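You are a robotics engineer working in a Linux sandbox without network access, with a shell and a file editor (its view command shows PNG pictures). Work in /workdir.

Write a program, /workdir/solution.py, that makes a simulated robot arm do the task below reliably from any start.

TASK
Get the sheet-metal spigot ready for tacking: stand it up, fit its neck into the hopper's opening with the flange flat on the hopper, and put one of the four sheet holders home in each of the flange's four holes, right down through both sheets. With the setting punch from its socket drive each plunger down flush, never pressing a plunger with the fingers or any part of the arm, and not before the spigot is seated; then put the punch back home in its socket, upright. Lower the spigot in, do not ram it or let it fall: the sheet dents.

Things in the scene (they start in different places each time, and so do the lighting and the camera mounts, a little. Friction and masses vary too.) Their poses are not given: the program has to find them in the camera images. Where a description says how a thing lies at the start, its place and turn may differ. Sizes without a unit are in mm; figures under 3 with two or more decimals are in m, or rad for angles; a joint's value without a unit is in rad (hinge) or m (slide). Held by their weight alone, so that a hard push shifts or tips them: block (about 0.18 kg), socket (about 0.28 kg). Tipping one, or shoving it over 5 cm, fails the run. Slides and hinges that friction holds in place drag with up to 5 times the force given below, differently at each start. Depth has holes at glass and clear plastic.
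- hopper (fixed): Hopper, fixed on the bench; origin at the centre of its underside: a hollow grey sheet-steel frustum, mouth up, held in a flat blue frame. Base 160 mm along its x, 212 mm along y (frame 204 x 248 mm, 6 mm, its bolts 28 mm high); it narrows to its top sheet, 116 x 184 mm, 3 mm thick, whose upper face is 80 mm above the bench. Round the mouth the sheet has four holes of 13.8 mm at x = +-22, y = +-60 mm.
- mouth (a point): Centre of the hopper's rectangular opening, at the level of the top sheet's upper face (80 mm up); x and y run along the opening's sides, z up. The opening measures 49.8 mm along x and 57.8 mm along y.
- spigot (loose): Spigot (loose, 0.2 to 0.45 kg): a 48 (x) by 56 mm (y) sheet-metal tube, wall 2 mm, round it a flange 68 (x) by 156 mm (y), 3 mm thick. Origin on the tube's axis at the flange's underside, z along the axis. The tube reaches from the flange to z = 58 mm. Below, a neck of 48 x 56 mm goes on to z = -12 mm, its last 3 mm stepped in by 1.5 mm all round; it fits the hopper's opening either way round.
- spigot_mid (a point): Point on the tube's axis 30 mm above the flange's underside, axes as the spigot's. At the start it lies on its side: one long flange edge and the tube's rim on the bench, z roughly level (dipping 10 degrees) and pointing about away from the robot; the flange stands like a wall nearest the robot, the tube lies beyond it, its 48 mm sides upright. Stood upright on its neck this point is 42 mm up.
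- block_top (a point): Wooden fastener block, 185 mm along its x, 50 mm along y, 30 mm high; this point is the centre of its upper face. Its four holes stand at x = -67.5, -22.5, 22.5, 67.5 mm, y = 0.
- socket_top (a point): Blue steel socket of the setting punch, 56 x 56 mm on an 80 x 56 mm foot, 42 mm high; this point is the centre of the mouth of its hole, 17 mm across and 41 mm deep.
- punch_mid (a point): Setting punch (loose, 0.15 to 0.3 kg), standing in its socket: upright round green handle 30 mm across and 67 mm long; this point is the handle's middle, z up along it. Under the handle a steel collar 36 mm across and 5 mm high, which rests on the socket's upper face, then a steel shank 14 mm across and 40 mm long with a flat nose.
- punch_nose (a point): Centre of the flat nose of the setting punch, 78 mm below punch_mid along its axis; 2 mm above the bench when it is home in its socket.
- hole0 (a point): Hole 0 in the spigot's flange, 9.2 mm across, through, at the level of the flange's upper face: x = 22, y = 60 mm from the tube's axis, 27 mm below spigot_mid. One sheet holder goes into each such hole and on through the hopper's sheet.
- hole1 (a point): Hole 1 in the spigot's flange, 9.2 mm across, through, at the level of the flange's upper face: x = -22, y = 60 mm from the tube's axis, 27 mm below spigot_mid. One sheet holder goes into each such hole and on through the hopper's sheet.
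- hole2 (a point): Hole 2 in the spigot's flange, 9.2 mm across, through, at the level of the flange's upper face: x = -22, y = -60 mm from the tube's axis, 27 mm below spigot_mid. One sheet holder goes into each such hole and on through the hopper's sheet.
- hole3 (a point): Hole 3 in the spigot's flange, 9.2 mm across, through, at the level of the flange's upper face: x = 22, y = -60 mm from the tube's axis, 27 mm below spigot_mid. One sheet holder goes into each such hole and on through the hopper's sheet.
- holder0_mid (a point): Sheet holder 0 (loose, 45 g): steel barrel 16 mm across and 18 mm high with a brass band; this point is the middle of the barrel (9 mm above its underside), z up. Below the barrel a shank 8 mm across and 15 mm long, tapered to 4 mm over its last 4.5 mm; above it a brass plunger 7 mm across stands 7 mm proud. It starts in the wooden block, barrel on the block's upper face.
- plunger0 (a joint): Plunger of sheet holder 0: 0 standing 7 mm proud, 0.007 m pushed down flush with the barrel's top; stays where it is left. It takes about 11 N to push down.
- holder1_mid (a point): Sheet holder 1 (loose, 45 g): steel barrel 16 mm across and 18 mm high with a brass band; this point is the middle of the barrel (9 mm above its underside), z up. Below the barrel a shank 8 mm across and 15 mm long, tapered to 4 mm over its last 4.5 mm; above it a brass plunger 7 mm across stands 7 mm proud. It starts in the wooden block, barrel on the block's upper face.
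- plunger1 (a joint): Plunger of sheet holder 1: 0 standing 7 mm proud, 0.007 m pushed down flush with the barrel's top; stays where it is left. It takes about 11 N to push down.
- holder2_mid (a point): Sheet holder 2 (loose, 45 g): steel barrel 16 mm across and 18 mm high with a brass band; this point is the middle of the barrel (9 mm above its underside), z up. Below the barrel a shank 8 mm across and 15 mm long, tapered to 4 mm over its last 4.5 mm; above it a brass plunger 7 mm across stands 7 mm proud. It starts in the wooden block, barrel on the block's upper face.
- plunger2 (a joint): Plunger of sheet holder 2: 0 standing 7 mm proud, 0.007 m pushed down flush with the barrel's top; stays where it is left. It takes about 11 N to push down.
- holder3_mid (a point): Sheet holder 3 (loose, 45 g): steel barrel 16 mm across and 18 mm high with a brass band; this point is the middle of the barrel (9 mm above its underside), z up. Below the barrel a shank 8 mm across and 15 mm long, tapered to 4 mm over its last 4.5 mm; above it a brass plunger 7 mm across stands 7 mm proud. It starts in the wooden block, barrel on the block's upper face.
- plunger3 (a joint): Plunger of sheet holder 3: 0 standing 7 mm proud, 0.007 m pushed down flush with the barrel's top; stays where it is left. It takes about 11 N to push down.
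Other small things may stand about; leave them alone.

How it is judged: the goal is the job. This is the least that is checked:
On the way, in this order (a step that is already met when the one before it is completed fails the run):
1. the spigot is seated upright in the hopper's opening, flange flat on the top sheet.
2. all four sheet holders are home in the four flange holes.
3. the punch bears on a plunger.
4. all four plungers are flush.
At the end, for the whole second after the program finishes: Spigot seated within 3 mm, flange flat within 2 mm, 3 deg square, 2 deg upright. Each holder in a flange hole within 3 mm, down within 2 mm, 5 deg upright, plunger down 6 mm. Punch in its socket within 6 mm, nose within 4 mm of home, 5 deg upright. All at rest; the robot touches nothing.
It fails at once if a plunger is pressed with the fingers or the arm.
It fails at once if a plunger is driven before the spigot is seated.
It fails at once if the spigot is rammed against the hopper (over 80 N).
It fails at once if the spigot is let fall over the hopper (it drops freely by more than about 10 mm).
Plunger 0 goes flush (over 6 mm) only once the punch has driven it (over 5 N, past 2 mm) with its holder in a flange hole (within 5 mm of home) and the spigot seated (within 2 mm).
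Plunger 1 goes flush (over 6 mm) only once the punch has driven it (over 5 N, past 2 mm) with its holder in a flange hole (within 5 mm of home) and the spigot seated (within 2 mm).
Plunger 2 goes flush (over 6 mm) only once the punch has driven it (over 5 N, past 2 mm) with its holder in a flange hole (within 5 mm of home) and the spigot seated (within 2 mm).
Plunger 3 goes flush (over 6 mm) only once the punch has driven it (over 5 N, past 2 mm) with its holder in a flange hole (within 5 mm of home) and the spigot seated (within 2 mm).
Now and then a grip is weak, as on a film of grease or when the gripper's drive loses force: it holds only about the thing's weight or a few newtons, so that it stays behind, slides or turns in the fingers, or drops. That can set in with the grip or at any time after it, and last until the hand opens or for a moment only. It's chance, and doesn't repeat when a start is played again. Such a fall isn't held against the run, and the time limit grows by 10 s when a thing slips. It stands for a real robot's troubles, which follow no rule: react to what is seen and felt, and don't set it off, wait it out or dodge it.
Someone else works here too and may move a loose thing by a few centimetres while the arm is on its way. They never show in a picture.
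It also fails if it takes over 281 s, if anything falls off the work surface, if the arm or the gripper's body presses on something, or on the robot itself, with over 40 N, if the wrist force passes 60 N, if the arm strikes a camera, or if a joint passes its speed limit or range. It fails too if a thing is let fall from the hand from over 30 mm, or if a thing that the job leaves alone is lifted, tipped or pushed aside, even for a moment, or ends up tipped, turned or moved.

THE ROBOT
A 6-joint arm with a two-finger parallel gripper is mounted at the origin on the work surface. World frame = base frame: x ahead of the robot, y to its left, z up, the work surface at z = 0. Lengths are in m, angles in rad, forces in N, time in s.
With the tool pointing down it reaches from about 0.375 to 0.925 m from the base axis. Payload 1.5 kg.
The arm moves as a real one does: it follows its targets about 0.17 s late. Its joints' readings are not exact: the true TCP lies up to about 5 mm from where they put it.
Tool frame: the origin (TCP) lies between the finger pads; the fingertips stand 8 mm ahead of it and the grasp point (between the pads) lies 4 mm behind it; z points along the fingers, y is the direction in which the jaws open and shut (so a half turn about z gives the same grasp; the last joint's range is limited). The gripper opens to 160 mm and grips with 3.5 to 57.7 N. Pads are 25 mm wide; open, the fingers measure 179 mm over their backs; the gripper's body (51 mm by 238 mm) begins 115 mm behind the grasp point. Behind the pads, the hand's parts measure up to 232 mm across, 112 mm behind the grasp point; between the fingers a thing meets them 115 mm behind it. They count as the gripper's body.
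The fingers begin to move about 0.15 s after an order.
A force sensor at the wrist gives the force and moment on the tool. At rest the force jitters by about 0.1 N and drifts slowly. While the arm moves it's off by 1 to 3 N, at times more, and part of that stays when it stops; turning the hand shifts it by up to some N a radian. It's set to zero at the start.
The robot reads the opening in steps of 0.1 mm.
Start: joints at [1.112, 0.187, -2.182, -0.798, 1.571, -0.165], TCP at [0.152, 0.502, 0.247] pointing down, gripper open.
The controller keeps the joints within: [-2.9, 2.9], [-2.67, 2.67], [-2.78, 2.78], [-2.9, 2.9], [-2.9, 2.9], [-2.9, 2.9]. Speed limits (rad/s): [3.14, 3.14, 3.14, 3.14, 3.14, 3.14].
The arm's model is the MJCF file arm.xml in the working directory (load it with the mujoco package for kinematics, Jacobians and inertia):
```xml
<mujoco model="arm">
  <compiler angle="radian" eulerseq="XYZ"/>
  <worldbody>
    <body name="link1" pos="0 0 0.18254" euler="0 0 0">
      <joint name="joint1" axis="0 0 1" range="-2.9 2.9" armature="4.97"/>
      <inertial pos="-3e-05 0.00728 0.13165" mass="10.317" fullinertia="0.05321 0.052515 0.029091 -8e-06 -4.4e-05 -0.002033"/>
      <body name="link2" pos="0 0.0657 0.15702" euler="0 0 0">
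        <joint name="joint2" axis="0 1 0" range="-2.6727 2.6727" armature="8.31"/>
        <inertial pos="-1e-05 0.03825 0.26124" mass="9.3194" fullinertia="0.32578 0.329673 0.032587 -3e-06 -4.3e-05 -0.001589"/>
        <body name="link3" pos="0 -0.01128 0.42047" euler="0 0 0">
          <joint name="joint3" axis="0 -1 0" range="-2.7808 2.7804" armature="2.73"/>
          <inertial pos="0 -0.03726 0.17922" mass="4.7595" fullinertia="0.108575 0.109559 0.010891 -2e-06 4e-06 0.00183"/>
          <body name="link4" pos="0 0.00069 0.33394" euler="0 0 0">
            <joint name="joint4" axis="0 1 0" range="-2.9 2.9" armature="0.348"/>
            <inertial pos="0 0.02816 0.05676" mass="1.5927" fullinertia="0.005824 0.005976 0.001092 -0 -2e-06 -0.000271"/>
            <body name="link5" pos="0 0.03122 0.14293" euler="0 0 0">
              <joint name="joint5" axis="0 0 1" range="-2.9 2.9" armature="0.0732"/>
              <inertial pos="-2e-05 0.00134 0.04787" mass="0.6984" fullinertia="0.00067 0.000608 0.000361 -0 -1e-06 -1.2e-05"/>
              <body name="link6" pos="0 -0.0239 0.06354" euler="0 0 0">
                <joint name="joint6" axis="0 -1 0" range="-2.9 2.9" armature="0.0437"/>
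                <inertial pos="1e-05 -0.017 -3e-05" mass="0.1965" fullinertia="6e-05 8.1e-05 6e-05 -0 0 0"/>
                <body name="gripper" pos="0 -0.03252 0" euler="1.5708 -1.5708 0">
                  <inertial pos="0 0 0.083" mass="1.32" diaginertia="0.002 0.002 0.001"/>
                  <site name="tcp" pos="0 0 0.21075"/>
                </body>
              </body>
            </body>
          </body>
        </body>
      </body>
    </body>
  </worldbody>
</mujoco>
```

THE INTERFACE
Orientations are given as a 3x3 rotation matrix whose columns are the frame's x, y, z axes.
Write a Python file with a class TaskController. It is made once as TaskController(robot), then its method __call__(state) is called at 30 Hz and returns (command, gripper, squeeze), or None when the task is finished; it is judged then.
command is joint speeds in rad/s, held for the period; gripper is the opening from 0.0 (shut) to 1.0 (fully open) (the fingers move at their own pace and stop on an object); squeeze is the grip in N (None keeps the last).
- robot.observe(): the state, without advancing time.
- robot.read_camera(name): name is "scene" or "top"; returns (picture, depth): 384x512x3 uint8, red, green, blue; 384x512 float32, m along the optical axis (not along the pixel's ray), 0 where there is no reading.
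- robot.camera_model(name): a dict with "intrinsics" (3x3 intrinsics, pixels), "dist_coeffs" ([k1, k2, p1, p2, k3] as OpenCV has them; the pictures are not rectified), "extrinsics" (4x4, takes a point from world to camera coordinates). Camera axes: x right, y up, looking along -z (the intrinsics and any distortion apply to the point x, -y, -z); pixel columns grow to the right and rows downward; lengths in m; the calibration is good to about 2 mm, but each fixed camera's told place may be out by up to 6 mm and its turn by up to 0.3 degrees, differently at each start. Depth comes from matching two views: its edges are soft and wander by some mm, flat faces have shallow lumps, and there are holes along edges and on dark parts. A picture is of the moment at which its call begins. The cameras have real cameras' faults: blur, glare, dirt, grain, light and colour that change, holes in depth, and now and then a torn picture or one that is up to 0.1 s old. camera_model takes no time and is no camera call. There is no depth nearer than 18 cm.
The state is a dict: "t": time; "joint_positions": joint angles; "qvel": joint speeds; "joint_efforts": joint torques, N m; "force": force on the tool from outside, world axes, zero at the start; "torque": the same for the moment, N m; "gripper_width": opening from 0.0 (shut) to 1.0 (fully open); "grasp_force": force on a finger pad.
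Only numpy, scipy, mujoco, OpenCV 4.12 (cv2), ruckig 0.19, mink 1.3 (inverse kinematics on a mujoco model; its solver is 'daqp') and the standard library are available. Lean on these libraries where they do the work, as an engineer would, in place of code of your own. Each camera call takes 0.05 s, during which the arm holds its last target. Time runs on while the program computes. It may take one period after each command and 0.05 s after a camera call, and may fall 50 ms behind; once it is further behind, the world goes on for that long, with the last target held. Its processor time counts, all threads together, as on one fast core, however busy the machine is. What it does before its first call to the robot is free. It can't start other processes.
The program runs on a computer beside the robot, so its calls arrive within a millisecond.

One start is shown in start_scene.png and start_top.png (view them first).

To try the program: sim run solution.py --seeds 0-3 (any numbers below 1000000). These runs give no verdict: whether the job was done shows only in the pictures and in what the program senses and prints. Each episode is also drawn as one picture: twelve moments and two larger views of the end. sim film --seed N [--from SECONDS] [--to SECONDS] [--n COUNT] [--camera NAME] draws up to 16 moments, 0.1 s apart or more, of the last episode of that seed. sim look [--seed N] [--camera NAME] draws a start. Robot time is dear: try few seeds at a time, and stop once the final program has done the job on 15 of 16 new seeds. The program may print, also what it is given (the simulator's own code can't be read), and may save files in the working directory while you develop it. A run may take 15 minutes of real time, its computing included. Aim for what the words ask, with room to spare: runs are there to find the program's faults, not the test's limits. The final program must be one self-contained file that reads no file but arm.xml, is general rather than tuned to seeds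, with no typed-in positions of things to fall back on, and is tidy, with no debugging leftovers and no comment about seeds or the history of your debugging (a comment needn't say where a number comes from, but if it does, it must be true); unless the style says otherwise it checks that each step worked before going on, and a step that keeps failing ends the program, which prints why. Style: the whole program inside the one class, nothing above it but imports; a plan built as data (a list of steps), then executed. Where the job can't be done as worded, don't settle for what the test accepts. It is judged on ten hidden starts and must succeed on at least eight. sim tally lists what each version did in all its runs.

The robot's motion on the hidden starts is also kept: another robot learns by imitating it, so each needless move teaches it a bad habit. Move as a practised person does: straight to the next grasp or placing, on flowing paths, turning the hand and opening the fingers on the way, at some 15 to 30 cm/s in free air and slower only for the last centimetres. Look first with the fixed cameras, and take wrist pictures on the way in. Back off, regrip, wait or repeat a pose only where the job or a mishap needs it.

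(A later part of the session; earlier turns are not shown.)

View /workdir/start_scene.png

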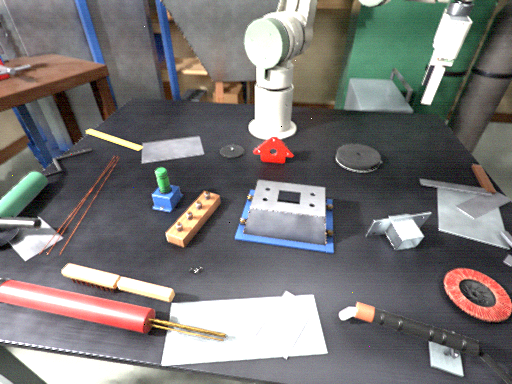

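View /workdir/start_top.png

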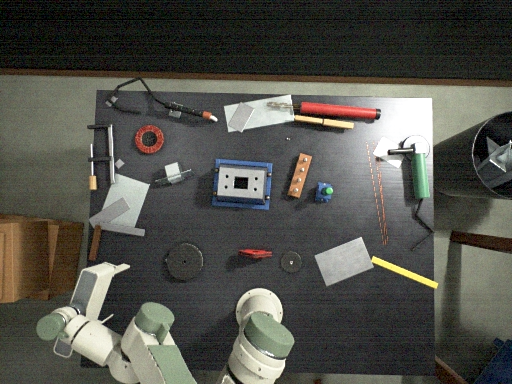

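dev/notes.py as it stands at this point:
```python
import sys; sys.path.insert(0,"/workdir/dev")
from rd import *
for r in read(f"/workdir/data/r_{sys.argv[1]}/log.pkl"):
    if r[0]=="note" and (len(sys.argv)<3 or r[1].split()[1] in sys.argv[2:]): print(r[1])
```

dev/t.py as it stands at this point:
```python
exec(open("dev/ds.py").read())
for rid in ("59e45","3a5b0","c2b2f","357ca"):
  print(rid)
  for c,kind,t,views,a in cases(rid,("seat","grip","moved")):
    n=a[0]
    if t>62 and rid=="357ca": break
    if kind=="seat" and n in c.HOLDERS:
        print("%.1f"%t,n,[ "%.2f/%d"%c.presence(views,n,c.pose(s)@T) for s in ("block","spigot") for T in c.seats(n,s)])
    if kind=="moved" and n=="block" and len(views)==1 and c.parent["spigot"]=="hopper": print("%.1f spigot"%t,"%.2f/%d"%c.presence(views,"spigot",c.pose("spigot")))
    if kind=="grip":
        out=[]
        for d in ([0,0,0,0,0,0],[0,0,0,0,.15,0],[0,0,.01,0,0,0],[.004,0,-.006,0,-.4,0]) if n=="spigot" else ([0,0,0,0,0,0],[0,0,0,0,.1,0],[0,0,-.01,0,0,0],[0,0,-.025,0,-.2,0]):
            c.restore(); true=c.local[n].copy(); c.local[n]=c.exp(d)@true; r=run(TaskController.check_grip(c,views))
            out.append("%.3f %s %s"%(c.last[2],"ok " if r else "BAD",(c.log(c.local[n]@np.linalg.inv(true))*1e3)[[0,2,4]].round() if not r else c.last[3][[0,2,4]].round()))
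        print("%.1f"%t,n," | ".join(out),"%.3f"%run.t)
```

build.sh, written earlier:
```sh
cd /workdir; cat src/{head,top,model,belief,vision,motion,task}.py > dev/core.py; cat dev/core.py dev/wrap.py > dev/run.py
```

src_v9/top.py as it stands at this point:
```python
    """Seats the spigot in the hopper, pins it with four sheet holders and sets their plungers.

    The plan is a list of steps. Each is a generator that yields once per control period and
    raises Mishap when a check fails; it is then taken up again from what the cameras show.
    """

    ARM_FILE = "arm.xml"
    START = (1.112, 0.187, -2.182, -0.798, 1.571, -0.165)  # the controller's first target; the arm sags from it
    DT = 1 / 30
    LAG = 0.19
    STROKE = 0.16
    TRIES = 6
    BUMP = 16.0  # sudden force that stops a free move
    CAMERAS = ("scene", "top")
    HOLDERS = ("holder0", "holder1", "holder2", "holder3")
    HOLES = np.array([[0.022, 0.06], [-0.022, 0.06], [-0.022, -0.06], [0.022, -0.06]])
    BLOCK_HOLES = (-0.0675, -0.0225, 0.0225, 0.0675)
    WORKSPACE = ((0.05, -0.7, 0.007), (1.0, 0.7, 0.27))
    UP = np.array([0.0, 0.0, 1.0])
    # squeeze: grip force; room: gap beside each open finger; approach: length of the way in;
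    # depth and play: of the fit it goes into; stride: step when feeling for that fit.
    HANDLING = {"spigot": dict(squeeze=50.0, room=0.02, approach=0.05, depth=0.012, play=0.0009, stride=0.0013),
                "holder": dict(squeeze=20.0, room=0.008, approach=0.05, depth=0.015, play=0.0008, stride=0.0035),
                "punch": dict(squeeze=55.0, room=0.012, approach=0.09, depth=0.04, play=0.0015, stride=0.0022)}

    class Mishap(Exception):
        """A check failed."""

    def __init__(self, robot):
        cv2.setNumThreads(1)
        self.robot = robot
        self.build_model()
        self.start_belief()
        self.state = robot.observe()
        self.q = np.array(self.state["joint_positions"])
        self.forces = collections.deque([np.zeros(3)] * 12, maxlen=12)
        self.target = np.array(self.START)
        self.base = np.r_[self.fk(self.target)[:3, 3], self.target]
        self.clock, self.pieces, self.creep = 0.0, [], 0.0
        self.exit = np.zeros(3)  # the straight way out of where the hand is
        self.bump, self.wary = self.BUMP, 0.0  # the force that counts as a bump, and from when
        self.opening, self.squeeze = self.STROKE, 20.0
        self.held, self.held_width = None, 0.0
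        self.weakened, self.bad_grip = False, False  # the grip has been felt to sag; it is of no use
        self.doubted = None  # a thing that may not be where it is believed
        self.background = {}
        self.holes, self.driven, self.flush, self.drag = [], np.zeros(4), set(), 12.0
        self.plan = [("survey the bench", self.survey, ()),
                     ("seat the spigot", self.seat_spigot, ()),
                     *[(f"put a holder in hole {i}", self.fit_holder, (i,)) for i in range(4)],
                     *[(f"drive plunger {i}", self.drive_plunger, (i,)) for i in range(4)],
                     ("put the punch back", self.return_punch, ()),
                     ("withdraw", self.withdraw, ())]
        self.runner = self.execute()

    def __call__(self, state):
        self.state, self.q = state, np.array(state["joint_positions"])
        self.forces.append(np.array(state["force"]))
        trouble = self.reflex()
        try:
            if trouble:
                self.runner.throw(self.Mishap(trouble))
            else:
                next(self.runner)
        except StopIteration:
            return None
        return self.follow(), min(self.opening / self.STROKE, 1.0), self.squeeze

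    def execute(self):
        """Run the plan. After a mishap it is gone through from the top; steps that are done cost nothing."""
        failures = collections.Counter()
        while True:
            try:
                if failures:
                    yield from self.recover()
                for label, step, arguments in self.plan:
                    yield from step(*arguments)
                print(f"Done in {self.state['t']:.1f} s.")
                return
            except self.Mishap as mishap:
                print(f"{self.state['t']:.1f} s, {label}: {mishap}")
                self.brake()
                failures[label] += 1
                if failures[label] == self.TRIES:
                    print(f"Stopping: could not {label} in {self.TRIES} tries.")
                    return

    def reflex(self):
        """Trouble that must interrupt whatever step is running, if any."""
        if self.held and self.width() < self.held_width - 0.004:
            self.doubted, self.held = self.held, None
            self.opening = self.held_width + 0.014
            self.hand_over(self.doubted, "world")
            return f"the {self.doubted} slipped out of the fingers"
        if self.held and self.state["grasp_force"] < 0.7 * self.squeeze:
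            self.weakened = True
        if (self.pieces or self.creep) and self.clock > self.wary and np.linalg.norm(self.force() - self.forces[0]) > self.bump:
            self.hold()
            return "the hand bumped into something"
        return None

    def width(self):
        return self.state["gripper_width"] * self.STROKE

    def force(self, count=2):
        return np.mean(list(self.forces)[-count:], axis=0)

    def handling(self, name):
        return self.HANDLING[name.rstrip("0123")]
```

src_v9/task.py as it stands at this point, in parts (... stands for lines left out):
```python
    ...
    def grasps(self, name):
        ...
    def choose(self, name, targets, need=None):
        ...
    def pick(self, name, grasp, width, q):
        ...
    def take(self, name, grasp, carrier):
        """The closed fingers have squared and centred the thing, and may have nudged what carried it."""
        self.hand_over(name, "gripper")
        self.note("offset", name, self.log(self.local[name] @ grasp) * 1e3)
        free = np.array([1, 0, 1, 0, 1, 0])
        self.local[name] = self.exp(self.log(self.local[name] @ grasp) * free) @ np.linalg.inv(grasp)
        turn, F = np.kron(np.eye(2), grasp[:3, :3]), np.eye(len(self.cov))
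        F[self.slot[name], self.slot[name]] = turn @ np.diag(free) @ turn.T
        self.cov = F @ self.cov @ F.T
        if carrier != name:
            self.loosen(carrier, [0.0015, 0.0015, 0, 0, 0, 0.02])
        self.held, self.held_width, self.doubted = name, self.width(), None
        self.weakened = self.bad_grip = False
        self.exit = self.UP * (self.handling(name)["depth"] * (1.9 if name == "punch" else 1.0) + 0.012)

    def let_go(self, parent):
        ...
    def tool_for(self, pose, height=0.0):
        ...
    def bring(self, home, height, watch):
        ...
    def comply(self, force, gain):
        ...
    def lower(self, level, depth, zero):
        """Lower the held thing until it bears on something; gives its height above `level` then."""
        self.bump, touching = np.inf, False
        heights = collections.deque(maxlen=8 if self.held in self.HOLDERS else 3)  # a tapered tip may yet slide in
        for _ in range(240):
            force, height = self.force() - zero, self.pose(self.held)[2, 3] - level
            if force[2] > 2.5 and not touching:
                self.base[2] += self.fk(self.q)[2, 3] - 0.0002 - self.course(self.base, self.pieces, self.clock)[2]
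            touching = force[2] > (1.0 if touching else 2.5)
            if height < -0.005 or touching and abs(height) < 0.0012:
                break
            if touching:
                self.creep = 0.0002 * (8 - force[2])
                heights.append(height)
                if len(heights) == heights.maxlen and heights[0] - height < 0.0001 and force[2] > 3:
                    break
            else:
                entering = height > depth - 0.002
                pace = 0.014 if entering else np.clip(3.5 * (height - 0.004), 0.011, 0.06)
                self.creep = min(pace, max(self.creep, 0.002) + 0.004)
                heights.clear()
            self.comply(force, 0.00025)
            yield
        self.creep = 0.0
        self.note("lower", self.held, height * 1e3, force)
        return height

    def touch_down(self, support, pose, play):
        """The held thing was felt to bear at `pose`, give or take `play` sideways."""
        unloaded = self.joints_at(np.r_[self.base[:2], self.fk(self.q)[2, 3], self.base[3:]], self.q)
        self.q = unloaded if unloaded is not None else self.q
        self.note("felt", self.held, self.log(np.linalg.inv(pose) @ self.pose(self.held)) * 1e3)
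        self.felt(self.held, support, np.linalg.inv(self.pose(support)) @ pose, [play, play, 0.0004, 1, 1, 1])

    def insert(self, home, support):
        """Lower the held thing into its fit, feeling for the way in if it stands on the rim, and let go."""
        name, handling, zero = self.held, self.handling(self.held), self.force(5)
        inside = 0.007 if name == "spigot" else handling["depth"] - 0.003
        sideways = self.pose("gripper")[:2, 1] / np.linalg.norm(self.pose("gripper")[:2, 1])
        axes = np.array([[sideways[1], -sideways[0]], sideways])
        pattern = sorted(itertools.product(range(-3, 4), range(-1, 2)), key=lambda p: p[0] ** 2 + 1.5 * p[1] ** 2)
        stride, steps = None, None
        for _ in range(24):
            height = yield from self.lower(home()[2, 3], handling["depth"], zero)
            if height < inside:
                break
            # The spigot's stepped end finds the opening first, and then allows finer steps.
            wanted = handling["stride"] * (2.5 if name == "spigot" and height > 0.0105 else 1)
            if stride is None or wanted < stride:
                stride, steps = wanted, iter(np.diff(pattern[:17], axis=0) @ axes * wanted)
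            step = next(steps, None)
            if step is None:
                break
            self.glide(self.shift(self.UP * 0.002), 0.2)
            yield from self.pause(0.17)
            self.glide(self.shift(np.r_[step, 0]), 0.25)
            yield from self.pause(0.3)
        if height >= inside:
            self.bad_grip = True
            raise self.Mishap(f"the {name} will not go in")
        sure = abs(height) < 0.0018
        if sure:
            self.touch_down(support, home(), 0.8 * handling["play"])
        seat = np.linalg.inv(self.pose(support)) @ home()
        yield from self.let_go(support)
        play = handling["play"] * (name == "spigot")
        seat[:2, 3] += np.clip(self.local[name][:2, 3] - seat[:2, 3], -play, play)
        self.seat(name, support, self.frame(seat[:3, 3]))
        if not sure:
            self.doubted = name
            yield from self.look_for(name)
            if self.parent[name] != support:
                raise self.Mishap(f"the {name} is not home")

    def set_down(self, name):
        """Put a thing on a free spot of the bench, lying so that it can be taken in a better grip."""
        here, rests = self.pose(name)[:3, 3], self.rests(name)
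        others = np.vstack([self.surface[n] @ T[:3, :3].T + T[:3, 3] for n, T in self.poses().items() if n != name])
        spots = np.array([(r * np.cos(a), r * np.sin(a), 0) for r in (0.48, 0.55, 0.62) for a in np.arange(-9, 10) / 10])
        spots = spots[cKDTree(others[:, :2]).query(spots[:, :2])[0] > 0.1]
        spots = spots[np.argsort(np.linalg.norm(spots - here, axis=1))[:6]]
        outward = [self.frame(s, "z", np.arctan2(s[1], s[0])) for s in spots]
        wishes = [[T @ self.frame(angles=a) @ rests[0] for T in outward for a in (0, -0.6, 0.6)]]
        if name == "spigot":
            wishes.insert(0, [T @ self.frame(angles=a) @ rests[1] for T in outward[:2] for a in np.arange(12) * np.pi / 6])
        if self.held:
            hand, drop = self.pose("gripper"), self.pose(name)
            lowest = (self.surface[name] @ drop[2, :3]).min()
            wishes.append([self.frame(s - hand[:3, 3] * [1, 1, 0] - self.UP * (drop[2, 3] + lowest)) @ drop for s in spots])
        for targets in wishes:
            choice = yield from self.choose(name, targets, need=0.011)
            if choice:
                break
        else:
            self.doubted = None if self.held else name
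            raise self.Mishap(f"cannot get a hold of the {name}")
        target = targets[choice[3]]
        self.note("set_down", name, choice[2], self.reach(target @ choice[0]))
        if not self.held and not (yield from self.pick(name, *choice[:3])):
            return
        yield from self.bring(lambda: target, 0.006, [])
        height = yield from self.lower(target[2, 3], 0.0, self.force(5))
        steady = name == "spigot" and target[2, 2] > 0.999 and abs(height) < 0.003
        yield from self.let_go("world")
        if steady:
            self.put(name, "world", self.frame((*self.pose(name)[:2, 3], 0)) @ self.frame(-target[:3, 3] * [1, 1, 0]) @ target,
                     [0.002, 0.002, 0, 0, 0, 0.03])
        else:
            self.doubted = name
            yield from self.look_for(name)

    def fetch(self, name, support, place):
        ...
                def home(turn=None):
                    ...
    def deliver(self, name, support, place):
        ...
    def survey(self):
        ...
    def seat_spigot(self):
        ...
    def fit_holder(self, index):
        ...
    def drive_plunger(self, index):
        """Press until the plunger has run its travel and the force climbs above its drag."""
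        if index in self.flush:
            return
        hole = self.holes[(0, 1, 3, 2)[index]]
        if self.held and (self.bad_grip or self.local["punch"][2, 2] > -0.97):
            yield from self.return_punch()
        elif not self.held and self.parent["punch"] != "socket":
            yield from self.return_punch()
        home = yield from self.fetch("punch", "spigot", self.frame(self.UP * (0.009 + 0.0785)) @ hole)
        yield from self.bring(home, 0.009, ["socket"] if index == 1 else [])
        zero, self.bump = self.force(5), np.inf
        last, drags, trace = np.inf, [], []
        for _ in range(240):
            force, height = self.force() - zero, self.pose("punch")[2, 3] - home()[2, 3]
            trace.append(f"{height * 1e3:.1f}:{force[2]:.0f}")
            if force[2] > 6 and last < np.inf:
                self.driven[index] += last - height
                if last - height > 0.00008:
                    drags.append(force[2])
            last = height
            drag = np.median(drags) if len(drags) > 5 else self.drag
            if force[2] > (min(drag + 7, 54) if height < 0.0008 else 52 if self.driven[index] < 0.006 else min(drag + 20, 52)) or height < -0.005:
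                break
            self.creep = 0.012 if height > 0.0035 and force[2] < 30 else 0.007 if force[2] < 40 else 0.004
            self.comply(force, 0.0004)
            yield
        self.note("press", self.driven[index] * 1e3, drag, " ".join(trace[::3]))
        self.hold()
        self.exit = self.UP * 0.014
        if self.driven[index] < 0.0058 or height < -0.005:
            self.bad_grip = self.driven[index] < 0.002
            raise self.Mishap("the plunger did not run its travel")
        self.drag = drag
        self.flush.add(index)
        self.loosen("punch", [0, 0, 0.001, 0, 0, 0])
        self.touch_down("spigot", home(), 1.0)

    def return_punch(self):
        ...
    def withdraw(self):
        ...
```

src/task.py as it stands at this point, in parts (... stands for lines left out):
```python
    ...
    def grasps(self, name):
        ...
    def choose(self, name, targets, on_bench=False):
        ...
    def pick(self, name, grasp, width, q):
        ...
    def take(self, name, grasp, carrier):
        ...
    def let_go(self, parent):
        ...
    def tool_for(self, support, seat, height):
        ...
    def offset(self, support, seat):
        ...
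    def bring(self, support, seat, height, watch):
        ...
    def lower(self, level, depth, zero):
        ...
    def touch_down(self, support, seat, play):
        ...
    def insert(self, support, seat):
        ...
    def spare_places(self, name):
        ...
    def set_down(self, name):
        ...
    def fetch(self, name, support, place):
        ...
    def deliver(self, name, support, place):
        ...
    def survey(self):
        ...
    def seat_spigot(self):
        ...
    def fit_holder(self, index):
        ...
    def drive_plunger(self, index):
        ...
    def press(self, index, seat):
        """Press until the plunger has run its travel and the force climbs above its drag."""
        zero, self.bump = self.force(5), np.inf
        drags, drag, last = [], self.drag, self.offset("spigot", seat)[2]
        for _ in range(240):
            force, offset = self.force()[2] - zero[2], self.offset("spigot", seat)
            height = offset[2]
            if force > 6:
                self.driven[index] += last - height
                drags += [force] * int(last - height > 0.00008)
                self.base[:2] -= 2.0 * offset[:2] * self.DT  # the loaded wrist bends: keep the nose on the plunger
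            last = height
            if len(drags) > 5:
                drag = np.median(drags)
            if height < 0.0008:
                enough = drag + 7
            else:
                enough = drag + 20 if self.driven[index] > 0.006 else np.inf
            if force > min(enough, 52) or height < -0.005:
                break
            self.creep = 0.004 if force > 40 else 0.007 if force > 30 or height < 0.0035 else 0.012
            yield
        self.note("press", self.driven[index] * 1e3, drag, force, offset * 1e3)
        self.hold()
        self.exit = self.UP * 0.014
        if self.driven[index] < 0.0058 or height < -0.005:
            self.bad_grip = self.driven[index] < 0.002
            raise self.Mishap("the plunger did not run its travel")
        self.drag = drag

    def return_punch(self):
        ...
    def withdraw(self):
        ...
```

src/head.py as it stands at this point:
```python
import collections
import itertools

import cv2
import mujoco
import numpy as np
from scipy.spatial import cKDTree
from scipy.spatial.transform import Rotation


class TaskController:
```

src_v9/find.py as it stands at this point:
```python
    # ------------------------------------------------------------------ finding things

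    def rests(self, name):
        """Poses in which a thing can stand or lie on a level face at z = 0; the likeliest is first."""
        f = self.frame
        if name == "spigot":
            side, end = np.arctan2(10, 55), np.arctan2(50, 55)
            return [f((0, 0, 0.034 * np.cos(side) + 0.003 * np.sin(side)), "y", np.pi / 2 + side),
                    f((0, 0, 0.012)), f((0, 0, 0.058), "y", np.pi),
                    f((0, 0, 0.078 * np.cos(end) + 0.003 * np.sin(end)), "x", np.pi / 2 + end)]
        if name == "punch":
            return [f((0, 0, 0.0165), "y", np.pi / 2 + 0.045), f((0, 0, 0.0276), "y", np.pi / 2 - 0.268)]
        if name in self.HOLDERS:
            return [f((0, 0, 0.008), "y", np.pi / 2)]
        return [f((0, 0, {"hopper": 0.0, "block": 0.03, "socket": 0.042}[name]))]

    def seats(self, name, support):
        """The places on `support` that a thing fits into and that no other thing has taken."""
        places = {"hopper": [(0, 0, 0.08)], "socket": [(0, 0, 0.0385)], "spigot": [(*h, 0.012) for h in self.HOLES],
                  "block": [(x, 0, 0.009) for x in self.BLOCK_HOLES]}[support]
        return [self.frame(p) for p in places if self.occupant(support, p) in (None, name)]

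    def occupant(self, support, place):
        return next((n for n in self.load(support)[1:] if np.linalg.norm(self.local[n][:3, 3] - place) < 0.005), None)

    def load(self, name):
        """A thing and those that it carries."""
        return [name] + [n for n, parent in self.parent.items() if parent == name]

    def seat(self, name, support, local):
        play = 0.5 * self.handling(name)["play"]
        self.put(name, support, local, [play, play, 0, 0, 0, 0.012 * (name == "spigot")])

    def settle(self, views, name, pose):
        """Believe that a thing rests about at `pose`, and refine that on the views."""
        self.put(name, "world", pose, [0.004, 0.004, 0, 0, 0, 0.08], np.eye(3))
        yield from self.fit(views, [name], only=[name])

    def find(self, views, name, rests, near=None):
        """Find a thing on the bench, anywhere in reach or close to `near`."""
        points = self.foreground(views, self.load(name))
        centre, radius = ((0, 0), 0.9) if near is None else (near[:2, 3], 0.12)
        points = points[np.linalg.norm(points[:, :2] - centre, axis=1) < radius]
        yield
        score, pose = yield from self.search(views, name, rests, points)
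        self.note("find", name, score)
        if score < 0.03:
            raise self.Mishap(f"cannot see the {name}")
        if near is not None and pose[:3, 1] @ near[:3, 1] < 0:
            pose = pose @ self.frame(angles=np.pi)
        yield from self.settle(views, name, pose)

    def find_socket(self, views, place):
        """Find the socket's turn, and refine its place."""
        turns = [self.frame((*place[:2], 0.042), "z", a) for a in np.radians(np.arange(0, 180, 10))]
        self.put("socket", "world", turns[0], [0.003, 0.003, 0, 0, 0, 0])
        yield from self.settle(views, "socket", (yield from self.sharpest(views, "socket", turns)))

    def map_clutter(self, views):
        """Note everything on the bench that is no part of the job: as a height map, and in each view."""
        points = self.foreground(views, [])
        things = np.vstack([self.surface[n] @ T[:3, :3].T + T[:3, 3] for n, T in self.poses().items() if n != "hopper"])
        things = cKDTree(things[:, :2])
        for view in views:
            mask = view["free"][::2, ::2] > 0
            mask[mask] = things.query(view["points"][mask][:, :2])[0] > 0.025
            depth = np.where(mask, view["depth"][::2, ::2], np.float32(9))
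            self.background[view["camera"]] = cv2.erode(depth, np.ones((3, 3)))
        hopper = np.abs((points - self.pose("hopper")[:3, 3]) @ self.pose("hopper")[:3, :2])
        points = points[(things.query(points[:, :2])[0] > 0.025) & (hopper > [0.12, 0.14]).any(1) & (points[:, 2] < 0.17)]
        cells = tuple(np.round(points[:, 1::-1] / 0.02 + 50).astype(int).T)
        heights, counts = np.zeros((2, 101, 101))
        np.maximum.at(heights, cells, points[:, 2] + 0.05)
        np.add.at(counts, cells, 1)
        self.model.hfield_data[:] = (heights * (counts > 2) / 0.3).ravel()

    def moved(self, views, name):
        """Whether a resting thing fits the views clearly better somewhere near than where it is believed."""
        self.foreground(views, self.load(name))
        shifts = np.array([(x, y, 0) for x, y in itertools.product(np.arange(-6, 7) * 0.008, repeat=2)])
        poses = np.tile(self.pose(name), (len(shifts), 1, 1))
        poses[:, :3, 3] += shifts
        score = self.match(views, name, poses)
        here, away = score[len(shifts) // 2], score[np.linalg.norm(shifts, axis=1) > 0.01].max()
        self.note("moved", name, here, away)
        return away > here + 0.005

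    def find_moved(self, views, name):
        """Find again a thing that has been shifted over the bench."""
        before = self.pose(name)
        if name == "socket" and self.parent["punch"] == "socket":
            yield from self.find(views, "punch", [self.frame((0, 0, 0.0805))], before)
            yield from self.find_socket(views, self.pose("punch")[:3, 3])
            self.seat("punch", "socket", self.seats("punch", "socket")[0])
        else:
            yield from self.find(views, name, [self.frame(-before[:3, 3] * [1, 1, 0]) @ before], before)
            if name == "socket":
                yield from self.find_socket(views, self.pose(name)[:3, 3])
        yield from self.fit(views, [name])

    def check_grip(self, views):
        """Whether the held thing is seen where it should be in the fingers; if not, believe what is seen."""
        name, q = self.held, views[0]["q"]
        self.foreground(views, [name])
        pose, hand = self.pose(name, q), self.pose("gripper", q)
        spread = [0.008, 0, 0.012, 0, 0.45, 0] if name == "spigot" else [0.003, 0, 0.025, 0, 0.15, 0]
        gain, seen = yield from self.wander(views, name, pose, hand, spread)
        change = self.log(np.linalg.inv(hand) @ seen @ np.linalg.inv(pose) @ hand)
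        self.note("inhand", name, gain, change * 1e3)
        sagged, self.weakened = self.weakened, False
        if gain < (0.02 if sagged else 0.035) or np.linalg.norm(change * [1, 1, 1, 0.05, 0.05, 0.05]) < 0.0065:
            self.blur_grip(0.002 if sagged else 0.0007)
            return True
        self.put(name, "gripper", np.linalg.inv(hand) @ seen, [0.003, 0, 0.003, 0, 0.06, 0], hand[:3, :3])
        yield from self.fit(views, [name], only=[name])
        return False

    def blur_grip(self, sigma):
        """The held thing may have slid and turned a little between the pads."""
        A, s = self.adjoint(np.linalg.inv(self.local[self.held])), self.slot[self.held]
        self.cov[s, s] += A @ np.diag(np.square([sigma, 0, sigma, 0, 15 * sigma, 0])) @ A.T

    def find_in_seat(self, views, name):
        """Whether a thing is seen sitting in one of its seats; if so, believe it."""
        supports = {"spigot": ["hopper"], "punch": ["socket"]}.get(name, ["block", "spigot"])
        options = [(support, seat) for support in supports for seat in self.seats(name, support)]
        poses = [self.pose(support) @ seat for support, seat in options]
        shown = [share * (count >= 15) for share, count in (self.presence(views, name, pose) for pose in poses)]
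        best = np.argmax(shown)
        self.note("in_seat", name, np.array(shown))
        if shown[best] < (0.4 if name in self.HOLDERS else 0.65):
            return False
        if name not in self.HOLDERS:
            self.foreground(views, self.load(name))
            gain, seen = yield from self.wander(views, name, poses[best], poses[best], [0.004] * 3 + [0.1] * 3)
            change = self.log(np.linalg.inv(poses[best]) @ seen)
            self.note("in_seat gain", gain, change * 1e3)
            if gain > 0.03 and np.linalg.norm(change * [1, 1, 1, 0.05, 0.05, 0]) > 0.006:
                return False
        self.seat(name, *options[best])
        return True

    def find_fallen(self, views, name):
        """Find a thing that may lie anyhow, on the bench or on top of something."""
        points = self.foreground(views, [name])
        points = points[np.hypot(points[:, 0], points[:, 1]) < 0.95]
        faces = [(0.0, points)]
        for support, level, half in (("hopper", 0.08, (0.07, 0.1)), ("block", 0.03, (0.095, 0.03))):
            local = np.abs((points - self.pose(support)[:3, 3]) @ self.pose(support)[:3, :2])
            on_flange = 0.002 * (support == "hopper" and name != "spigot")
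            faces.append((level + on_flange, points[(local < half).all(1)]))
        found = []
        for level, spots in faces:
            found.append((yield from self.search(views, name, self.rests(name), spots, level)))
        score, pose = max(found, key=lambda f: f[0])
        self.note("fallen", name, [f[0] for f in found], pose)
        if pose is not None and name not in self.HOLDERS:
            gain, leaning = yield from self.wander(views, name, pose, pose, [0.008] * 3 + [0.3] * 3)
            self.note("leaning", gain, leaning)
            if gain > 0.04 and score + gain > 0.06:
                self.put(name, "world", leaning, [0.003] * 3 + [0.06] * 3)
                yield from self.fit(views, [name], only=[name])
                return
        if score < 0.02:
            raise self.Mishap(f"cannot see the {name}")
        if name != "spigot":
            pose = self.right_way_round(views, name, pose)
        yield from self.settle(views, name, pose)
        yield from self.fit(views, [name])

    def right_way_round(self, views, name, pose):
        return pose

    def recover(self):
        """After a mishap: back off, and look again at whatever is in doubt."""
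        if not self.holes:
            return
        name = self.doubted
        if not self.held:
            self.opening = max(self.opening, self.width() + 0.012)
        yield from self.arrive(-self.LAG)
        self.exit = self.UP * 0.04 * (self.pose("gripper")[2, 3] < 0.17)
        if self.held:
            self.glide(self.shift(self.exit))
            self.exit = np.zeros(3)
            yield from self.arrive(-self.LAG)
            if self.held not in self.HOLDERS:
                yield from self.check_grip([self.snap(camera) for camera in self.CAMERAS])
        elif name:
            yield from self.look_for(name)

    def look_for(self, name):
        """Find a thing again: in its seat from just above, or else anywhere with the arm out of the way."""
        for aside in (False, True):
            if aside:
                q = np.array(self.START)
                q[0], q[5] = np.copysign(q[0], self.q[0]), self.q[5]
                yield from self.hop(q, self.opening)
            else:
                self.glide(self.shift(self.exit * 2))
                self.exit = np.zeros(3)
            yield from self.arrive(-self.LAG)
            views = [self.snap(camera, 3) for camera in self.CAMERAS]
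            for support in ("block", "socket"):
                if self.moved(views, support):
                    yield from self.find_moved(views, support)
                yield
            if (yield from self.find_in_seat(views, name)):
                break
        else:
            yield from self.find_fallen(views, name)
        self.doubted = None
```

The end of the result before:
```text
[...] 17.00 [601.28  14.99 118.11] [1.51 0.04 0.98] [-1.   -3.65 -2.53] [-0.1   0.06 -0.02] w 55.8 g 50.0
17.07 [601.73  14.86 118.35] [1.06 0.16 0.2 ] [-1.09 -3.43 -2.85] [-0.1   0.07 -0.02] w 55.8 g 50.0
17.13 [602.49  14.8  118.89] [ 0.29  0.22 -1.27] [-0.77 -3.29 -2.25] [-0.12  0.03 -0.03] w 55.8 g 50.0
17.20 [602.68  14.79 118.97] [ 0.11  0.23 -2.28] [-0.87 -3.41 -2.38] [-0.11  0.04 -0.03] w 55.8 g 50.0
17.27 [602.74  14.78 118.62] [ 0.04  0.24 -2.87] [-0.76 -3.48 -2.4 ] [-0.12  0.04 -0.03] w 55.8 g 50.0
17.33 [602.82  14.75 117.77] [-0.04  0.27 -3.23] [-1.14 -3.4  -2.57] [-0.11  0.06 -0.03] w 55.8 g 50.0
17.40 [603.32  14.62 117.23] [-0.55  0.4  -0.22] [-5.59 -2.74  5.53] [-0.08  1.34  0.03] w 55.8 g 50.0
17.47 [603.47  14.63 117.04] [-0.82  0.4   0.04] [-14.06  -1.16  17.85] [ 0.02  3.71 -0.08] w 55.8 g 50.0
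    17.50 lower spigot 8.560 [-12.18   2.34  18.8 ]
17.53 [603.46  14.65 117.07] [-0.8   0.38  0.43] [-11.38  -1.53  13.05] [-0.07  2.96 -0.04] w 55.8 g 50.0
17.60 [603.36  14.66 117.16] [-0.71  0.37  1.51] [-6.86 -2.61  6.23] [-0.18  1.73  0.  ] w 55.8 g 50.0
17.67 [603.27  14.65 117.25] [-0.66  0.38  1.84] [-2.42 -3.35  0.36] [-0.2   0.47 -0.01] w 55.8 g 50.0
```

```bash
cd /workdir && cat > dev/drift.py <<'E'
exec(open("dev/ds.py").read())
for rid in sys.argv[1:]:
    f=Fake(rid); c=C(f); print(rid); ref=None
    for r in f.L:
        if r[0]=="dump" and r[1] in("fit",):
            for k,v in copy.deepcopy(r[5]).items(): setattr(c,k,v)
            if c.held=="punch":
                if ref is None: ref=c.local["punch"].copy(),c.local["socket"].copy(),c.joint_error.copy(),qg
                nose=lambda L,je:(c.fk(ref[3]+je)@L@[0,0,-.0785,1])[:3]*1e3
                print("  %.1f"%r[2],"nose by grip",nose(c.local["punch"],ref[2])-nose(ref[0],ref[2]),"by joints",nose(ref[0],c.joint_error)-nose(ref[0],ref[2]),"socket",(c.local["socket"]-ref[1])[:3,3]*1e3)
            else: qg=c.q
        if r[0]=="note" and ref is not None and r[1].split()[1] in("aim","lower","felt") and float(r[1].split()[0])>0: last=r[1]; 
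        if r[0]=="note" and "punch" in r[1] and r[1].split()[1] in("offset","lower"): print("    ",r[1])
    print("    ",last)
E
python dev/drift.py 81465 3f921 2012e 09cdb; python dev/notes.py 81465 aim offset felt| head -14;  python dev/notes.py 2705b aim offset felt lower| head -34
```

```text
81465
     53.13 offset punch [-0.31 -0.66  0.84  1.43 -1.02 -0.03]
  56.3 nose by grip [0. 0. 0.] by joints [0. 0. 0.] socket [0. 0. 0.]
  59.6 nose by grip [-0.14  0.02  0.29] by joints [ 0.    0.06 -0.02] socket [ 0.02 -0.01  0.  ]
  63.5 nose by grip [-0.3   0.05  0.47] by joints [-0.01  0.33 -0.18] socket [-0.06  0.8   0.  ]
  66.8 nose by grip [-0.3   0.05  0.54] by joints [ 0.01  0.38 -0.21] socket [-0.07  0.8   0.  ]
  71.1 nose by grip [-0.72  0.12  0.49] by joints [ 0.04  0.42 -0.21] socket [-0.08  0.78  0.  ]
     72.08 lower punch 39.273 [-1.15  0.62  6.01]
     72.97 lower punch 39.707 [-0.99  0.47  7.92]
     75.14 lower punch 0.238 [-0.53  0.39  3.12]
     75.14 felt punch [-2.28  0.47  0.24]
3f921
     48.65 offset punch [-0.35 -0.36  0.61  1.05 -0.66 -0.03]
  51.1 nose by grip [0. 0. 0.] by joints [0. 0. 0.] socket [0. 0. 0.]
  54.5 nose by grip [-0.54  0.04  0.26] by joints [-0.06  0.14 -0.07] socket [-0.09 -0.    0.  ]
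  58.3 nose by grip [-1.11  0.08  0.17] by joints [-0.09  0.09  0.06] socket [-1.07  1.1   0.  ]
  61.5 nose by grip [-1.62  0.12  0.13] by joints [-0.02  0.18  0.08] socket [-1.08  1.11  0.  ]
  65.4 nose by grip [-1.98  0.15  0.02] by joints [-0.01  0.12  0.13] socket [-1.08  1.09  0.  ]
     66.38 lower punch 39.366 [-0.99  0.7   5.96]
     67.28 lower punch 39.654 [-0.97  0.74  6.98]
     69.48 lower punch 0.040 [-0.48  0.53  3.46]
     69.48 felt punch [-2.28  0.6   0.05  0.01 -0.   -0.  ]
2012e
     61.23 offset punch [-0.59 -0.43  0.77  0.89 -1.48  0.33]
  63.9 nose by grip [0. 0. 0.] by joints [0. 0. 0.] socket [0. 0. 0.]
  67.2 nose by grip [0.11 0.02 0.45] by joints [-0.27  0.02 -0.2 ] socket [-0.09  0.03  0.  ]
  71.1 nose by grip [-0.17 -0.03  0.53] by joints [-0.26  0.1  -0.33] socket [-1.58 -0.26  0.  ]
  74.3 nose by grip [-0.25 -0.04  0.77] by joints [-0.43  0.19 -0.57] socket [-1.59 -0.24  0.  ]
  78.3 nose by grip [0.   0.   1.19] by joints [-0.73  0.26 -0.89] socket [-1.61 -0.23  0.  ]
     80.50 lower punch 0.304 [-0.52  0.72  3.63]
     80.50 felt punch [-0.19  0.13  0.31]
09cdb
     53.98 offset punch [-0.42 -0.57  0.81  1.15 -1.2   0.02]
  57.0 nose by grip [0. 0. 0.] by joints [0. 0. 0.] socket [0. 0. 0.]
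  60.3 nose by grip [-0.05  0.01  0.17] by joints [0.02 0.02 0.04] socket [-0.02 -0.01  0.  ]
  64.2 nose by grip [-0.3   0.07  0.19] by joints [-0.09  0.08  0.05] socket [-0.45  0.73  0.  ]
  67.3 nose by grip [-0.8   0.17  0.15] by joints [-0.02  0.09  0.12] socket [-0.47  0.71  0.  ]
  71.5 nose by grip [-0.93  0.2   0.16] by joints [-0.07  0.2   0.05] socket [-0.5   0.73  0.  ]
     73.73 lower punch 0.231 [-0.7   1.02  3.35]
     73.73 felt punch [-0.11  0.09  0.24]
4.00 aim [-22.96  -9.93 -43.29]
4.50 aim [ 0.2  -0.16 -0.69]
5.63 offset spigot [ 0.17 -0.11  0.59  0.85 -0.27  1.48]
8.71 aim [ 1.18 -0.71 -0.  ]
11.40 aim [  0.13   0.05 -50.09]
11.90 aim [ 1.56 -0.03 -0.06]
13.03 offset spigot [-0.32  0.21  0.43 -0.62 -0.75 -0.56]
15.40 aim [ 1.83  0.92 -0.  ]
19.93 felt spigot [-0.03  1.29 -0.03]
21.66 aim [  0.13  -0.06 -50.25]
22.07 aim [0.51 0.18 0.05]
23.21 offset holder2 [-0.54 -0.57  0.84  0.56 -1.82 -0.53]
25.50 aim [-0.11 -0.23 -0.  ]
27.37 felt holder2 [-0.07  0.   -0.11]
3.72 aim [-26.62  11.04 -40.92]
4.22 aim [-0.37  2.05  0.1 ]
5.35 offset spigot [-0.09  0.12  0.64  0.9   0.03 -0.54]
8.62 aim [-0.13  0.57 -0.  ]
9.79 lower spigot 6.343 [0.5  0.51 8.13]
19.34 aim [-12.7   -1.33 -48.44]
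19.84 aim [-0.19  0.23  0.63]
20.98 offset spigot [-0.17 -0.06  0.38 -0.09 -0.75  0.73]
22.27 aim [-0.29  0.07 -0.  ]
23.51 lower spigot 6.993 [-1.18  0.83 12.1 ]
33.93 aim [ -9.59   2.71 -49.17]
34.43 aim [-0.37  0.05  0.37]
35.57 offset spigot [-0.3  -0.15  0.41  0.77 -0.51  0.58]
36.90 aim [ 1.09 -0.22 -0.  ]
38.60 lower spigot 1.422 [-6.88  4.11 12.37]
38.60 felt spigot [-0.19  0.09  1.43]
40.56 aim [  0.12  -0.11 -50.16]
40.98 aim [0.18 0.02 0.17]
42.11 offset holder0 [-0.6  -0.51  0.74  1.01 -1.37  0.16]
44.72 aim [-0.08 -0.04 -0.  ]
46.58 lower holder0 -0.131 [-0.89  0.35  3.91]
46.58 felt holder0 [-0.06  0.02 -0.13]
48.92 aim [  0.15  -0.12 -50.14]
49.33 aim [0.03 0.23 0.02]
50.47 offset holder1 [-0.63 -0.46  0.86  1.16 -1.42  0.12]
53.08 aim [ 0.08  0.15 -0.  ]
54.94 lower holder1 -0.135 [-0.84  0.15  3.3 ]
54.94 felt holder1 [-0.06  0.02 -0.13]
57.17 aim [  0.16  -0.12 -50.14]
57.59 aim [0.02 0.42 0.07]
58.73 offset holder2 [-0.73 -0.37  0.92  1.09 -1.45  0.26]
60.83 aim [ 0.13 -0.02 -0.  ]
62.69 lower holder2 -0.135 [-0.6   1.01  3.93]
62.69 felt holder2 [-0.04  0.03 -0.13]
```

```bash
cd /workdir && cat > dev/ed.py <<'E'
def sub(fn,a,b,n=1):
    fn="/workdir/src/"+fn+".py"
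    s=open(fn).read(); assert s.count(a)==n,(fn,a,s.count(a)); open(fn,"w").write(s.replace(a,b))
def between(fn,a,b,new):
    fn="/workdir/src/"+fn+".py"
    s=open(fn).read(); i=s.index(a); j=s.index(b,i) if b else len(s); open(fn,"w").write(s[:i]+new+s[j:])
E
python - <<'E'
exec(open("dev/ed.py").read())
sub("top","self.forces = collections.deque([np.zeros(3)] * 12, maxlen=12)","self.wrenches = collections.deque([np.zeros(6)] * 12, maxlen=12)")
sub("top",'self.forces.append(np.array(state["force"]))','self.wrenches.append(np.r_[state["force"], state["torque"]])')
sub("top","""        if (self.pieces or self.creep) and self.clock > self.wary and np.linalg.norm(self.force() - self.forces[0]) > self.bump:
""","""        jolt = np.linalg.norm((self.wrench() - self.wrenches[0])[:3])
        if (self.pieces or self.creep) and self.clock > self.wary and jolt > self.bump:
""")
sub("top","""    def force(self, count=2):
        return np.mean(list(self.forces)[-count:], axis=0)
""",'''    def wrench(self, count=2):
        """Force and moment at the wrist, averaged over the last few readings."""
        return np.mean(list(self.wrenches)[-count:], axis=0)
''')
between("top","    # squeeze: grip force","    class Mishap",'''    # squeeze: grip force; room: gap beside each open finger; approach: length of the way in;
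    # depth and play: of the fit it goes into; catch: how far off it may come down and still go in.
    HANDLING = {"spigot": dict(squeeze=50.0, room=0.02, approach=0.05, depth=0.012, play=0.0009, catch=0.0009),
                "holder": dict(squeeze=20.0, room=0.008, approach=0.05, depth=0.015, play=0.0008, catch=0.002),
                "punch": dict(squeeze=55.0, room=0.012, approach=0.09, depth=0.04, play=0.0015, catch=0.0013)}

''')
sub("task","force, height = self.force() - zero, self.pose","force, height = (self.wrench() - zero)[:3], self.pose")
sub("task","self.force()[2] - zero[2]","(self.wrench() - zero)[2]")
sub("task","self.force(5)","self.wrench(5)",3)
between("task","    def insert(","        sure = abs(height)",'''    def feel_in(self, level):
        """Lower the held thing into its fit; gives its height above `level` once it is in.

        Each landing on the rim rules out places where the fit could be, and the likeliest is tried next.
        """
        name, handling, zero = self.held, self.handling(self.held), self.wrench(5)
        jaws = self.pose("gripper")[:2, 1] / np.linalg.norm(self.pose("gripper")[:2, 1])
        axes = np.array([[jaws[1], -jaws[0]], jaws])
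        places = np.moveaxis(np.mgrid[-32:33, -32:33], 0, -1) / 4  # in catches, across and along the jaws
        odds, here = (1 + np.square(places / [2.2, 1.7]).sum(-1)) ** -2.5, np.zeros(2)
        for _ in range(18):
            height = yield from self.lower(level, handling["depth"], zero)
            if height < (0.004 if name == "spigot" else handling["depth"] - 0.003):
                return height
            overhang = here - places
            chance = expit((np.abs(overhang) - 1) / 0.12)
            if name == "spigot":  # wide enough for the moment to tell which side it stands on
                side = axes @ self.bearing(self.wrench() - zero) / 0.026
                self.note("side", side)
                chance *= 0.1 + expit((side * np.sign(overhang) - 0.75) / 0.1)
            odds *= chance.max(-1)
            best = places.reshape(-1, 2)[cv2.GaussianBlur(cv2.blur(odds, (7, 7)), (5, 5), 1).argmax()]
            self.glide(self.shift(self.UP * 0.002), 0.2)
            yield from self.pause(0.17)
            self.glide(self.shift(np.r_[(best - here) @ axes * handling["catch"], 0]), 0.25)
            here = best
            self.note("step", here)
            yield from self.pause(0.3)
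        self.bad_grip = True
        raise self.Mishap(f"the {name} will not go in")

    def bearing(self, wrench):
        """Where a wrench bears on the step of the held spigot, from its axis, in world x and y."""
        sensor = self.pose("gripper") @ [0, 0, -0.21, 1]
        step = self.pose("spigot") @ [0, 0, -0.009, 1]
        moment = wrench[3:] + np.cross((sensor - step)[:3], wrench[:3])
        return np.array([-moment[1], moment[0]]) / max(wrench[2], 1.0)

    def insert(self, support, seat):
        """Put the held thing into its seat and let go; where touch leaves a doubt, look."""
        name, handling = self.held, self.handling(self.held)
        height = yield from self.feel_in((self.pose(support) @ seat)[2, 3])
''')
sub("head","from scipy.spatial.transform import Rotation\n","from scipy.spatial.transform import Rotation\nfrom scipy.special import expit\n")
sub("task","[0.0015, 0.0015, 0, 0, 0, 0.02]","[0.001, 0.001, 0, 0, 0, 0.015]")
sub("find","self.blur_grip(0.002 if sagged else 0.0007)",'self.blur_grip(0.002 if sagged else 0.0007 if name == "spigot" else 0.0002)')
E
bash dev/build.sh; cat > /tmp/t.py <<'E'
exec(open("dev/ds.py").read())
for c,k,t,views,a in cases("2705b",["seat"]):
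    P=c.pose("hopper")@c.seats("spigot","hopper")[0]
    c.foreground(views,["spigot"])
    s0=c.match(views,"spigot",P[None])[0]
    print("%.1f"%t,"seat pres",c.presence(views,"spigot",P),"score %.3f"%s0)
    for sp in ([.004]*3+[.1]*3,[.01]*3+[.25]*3):
        g,S=run(c.wander(views,"spigot",P,P,sp))
        c.put("spigot","world",S,[.003]*3+[.06]*3); run(c.fit(views,["spigot"],only=["spigot"])); F=c.pose("spigot")
        run(c.fit(views,["spigot"],only=["spigot"])); F2=c.pose("spigot")
        print("   gain %.3f"%g,c.log(np.linalg.inv(P)@S)*1e3,"pres %.2f"%c.presence(views,"spigot",S)[0],"fit",c.log(np.linalg.inv(P)@F)*1e3,"%.2f"%c.presence(views,"spigot",F)[0],c.log(np.linalg.inv(P)@F2)*1e3)
E
python /tmp/t.py; python dev/notes.py 2705b fallen leaning in_seat | sed -n '22,60p'
```

```text
11.4 seat pres (np.float64(0.7414381606351916), np.int64(102)) score 0.015
   gain 0.049 [  2.32  -2.34   4.96 -94.62  16.31  54.87] pres 0.72 fit [   0.06   -2.11    6.19 -108.62   13.06   45.84] 0.82 [  -0.21   -2.1     6.1  -109.35   13.63   42.34]
   gain 0.034 [  1.85  -2.7    5.17 -59.46  -3.73  41.65] pres 0.75 fit [ -0.05  -2.04   6.07 -99.69   6.67  40.15] 0.82 [   0.09   -1.99    6.22 -106.24   13.03   37.63]
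14.0 seat pres (np.float64(0.8001571249396698), np.int64(178)) score 0.012
   gain 0.073 [  2.35  -2.29   5.41 -96.62 -63.93  95.92] pres 0.78 fit [ -1.74  -2.18   6.84 -84.7   -9.82  77.45] 0.84 [ -2.34  -1.83   7.32 -79.02  10.4   58.71]
   gain 0.057 [   0.96   -2.44    5.72  -90.76 -100.59  126.14] pres 0.79 fit [ -1.58  -2.39   6.53 -86.48 -24.93  85.18] 0.84 [ -2.41  -2.02   7.06 -81.53   6.91  59.95]
15.8 seat pres (np.float64(0.7928402710725828), np.int64(187)) score 0.003
   gain 0.081 [  1.9   -2.89   5.01 -85.26 -70.4  -19.96] pres 0.82 fit [  2.52  -1.79   6.75 -79.08 -46.33  11.32] 0.78 [  0.99  -2.05   6.31 -79.49 -24.61  10.91]
   gain 0.078 [  3.25  -0.23   6.1  -73.64 -43.55   9.89] pres 0.80 fit [  3.24  -1.63   6.67 -80.17 -53.94  21.9 ] 0.77 [  5.08  -1.92   6.32 -83.22 -88.09  22.82]
16.8 seat pres (np.float64(0.8078423018223652), np.int64(180)) score 0.025
   gain 0.054 [  3.11  -1.44   6.39 -65.08 -36.61  33.9 ] pres 0.80 fit [  3.14  -1.27   7.48 -77.89 -36.6   21.84] 0.77 [  3.    -1.21   7.54 -78.41 -35.92  20.53]
   gain 0.050 [   2.58   -2.62    6.02 -112.61  -60.38   78.25] pres 0.78 fit [ -2.12  -2.31   6.69 -84.98  -2.7   59.63] 0.85 [ -2.34  -1.98   7.04 -74.94   5.3   42.73]
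25.1 seat pres (np.float64(1.042174041691115), np.int64(129)) score 0.037
   gain 0.067 [  0.71   0.75   7.04   5.94 124.5   -8.53] pres 0.94 fit [ -0.55  -0.14   7.96   2.23 181.53  -4.03] 0.93 [ -1.13  -0.14   8.27  -1.05 204.26  -4.89]
   gain 0.062 [ -0.63   0.86   7.58  -3.14 199.87 -60.58] pres 0.93 fit [ -1.21  -0.18   8.01   3.05 194.98 -16.66] 0.94 [ -1.53  -0.13   8.24   1.92 207.55  -8.47]
27.7 seat pres (np.float64(0.8872911280584235), np.int64(184)) score 0.028
   gain 0.088 [  -1.17    1.39    6.12    6.89  157.07 -107.12] pres 0.83 fit [  0.19  -1.49   5.48 -19.69 165.67 -56.46] 0.85 [ -0.76  -0.47   7.25  -2.74 175.22 -17.31]
   gain 0.082 [  0.04   1.04   7.52  -6.18 184.36 -55.85] pres 0.81 fit [ -0.94  -0.31   7.67   1.52 186.57 -15.87] 0.83 [ -1.09  -0.24   7.85   4.78 195.34 -13.75]
30.5 seat pres (np.float64(0.8939292027773195), np.int64(190)) score 0.031
   gain 0.076 [  1.61   2.23   2.8   66.7  136.04  -7.81] pres 0.84 fit [ -0.78   0.38   6.78  28.65 177.3   -6.57] 0.84 [ -1.     0.06   7.73   9.96 191.18 -11.58]
   gain 0.072 [ -1.41   1.88   7.48  -1.38 191.74 -92.84] pres 0.82 fit [ -5.96   0.12   8.48  -7.92 237.33 -82.71] 0.79 [ -6.58   0.13   8.58  -7.   251.68 -87.96]
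31.5 seat pres (np.float64(0.8630715244256398), np.int64(187)) score 0.022
   gain 0.091 [ -2.41   1.11   5.62  26.71 181.82   4.49] pres 0.82 fit [ -1.11   0.04   7.64  11.53 192.82 -10.6 ] 0.81 [ -1.09   0.04   7.99   8.27 198.38 -12.25]
   gain 0.082 [ -2.39   0.91   4.5   18.99 240.89  92.87] pres 0.82 fit [ -1.83   0.09   5.66  26.35 214.19   8.79] 0.83 [ -1.2   -0.02   7.72   8.38 198.72  -8.34]
 [-0.25  0.96  0.14 -0.09]
 [ 0.12 -0.12  0.99  0.08]
 [ 0.    0.    0.    1.  ]]
25.07 in_seat spigot [1.04 0.88]
25.11 in_seat gain 0.06986225 [  0.6    1.45   7.44   3.7  167.22 -33.42]
27.73 in_seat spigot [0.89 0.78]
27.77 in_seat gain 0.08797765 [  0.77  -0.13   5.69  -0.89 141.91  -6.16]
28.23 fallen spigot [np.float32(0.024227649), np.float32(0.020568114), -1.0] [[ 0.97 -0.16 -0.18  0.46]
 [-0.24 -0.65 -0.72 -0.03]
 [ 0.    0.74 -0.67  0.06]
 [ 0.    0.    0.    1.  ]]
28.27 leaning 0.001120124 [[ 0.96 -0.18 -0.2   0.46]
 [-0.27 -0.66 -0.7  -0.03]
 [-0.01  0.72 -0.69  0.06]
 [ 0.    0.    0.    1.  ]]
30.50 in_seat spigot [0.89 0.79]
30.53 in_seat gain 0.0738313 [ -3.47   0.77   4.67  16.35 254.48  44.21]
31.50 in_seat spigot [0.86 0.77]
31.53 in_seat gain 0.089036405 [ -2.32   1.14   5.83  24.91 183.21   6.93]
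32.00 fallen spigot [np.float32(0.021179177), np.float32(0.029313788), -1.0] [[-0.97 -0.26  0.    0.45]
 [ 0.26 -0.97  0.   -0.09]
 [ 0.    0.    1.    0.09]
 [ 0.    0.    0.    1.  ]]
32.03 leaning 0.096855626 [[-0.92 -0.28  0.26  0.44]
 [ 0.27 -0.96 -0.07 -0.09]
 [ 0.27  0.    0.96  0.09]
 [ 0.    0.    0.    1.  ]]
```

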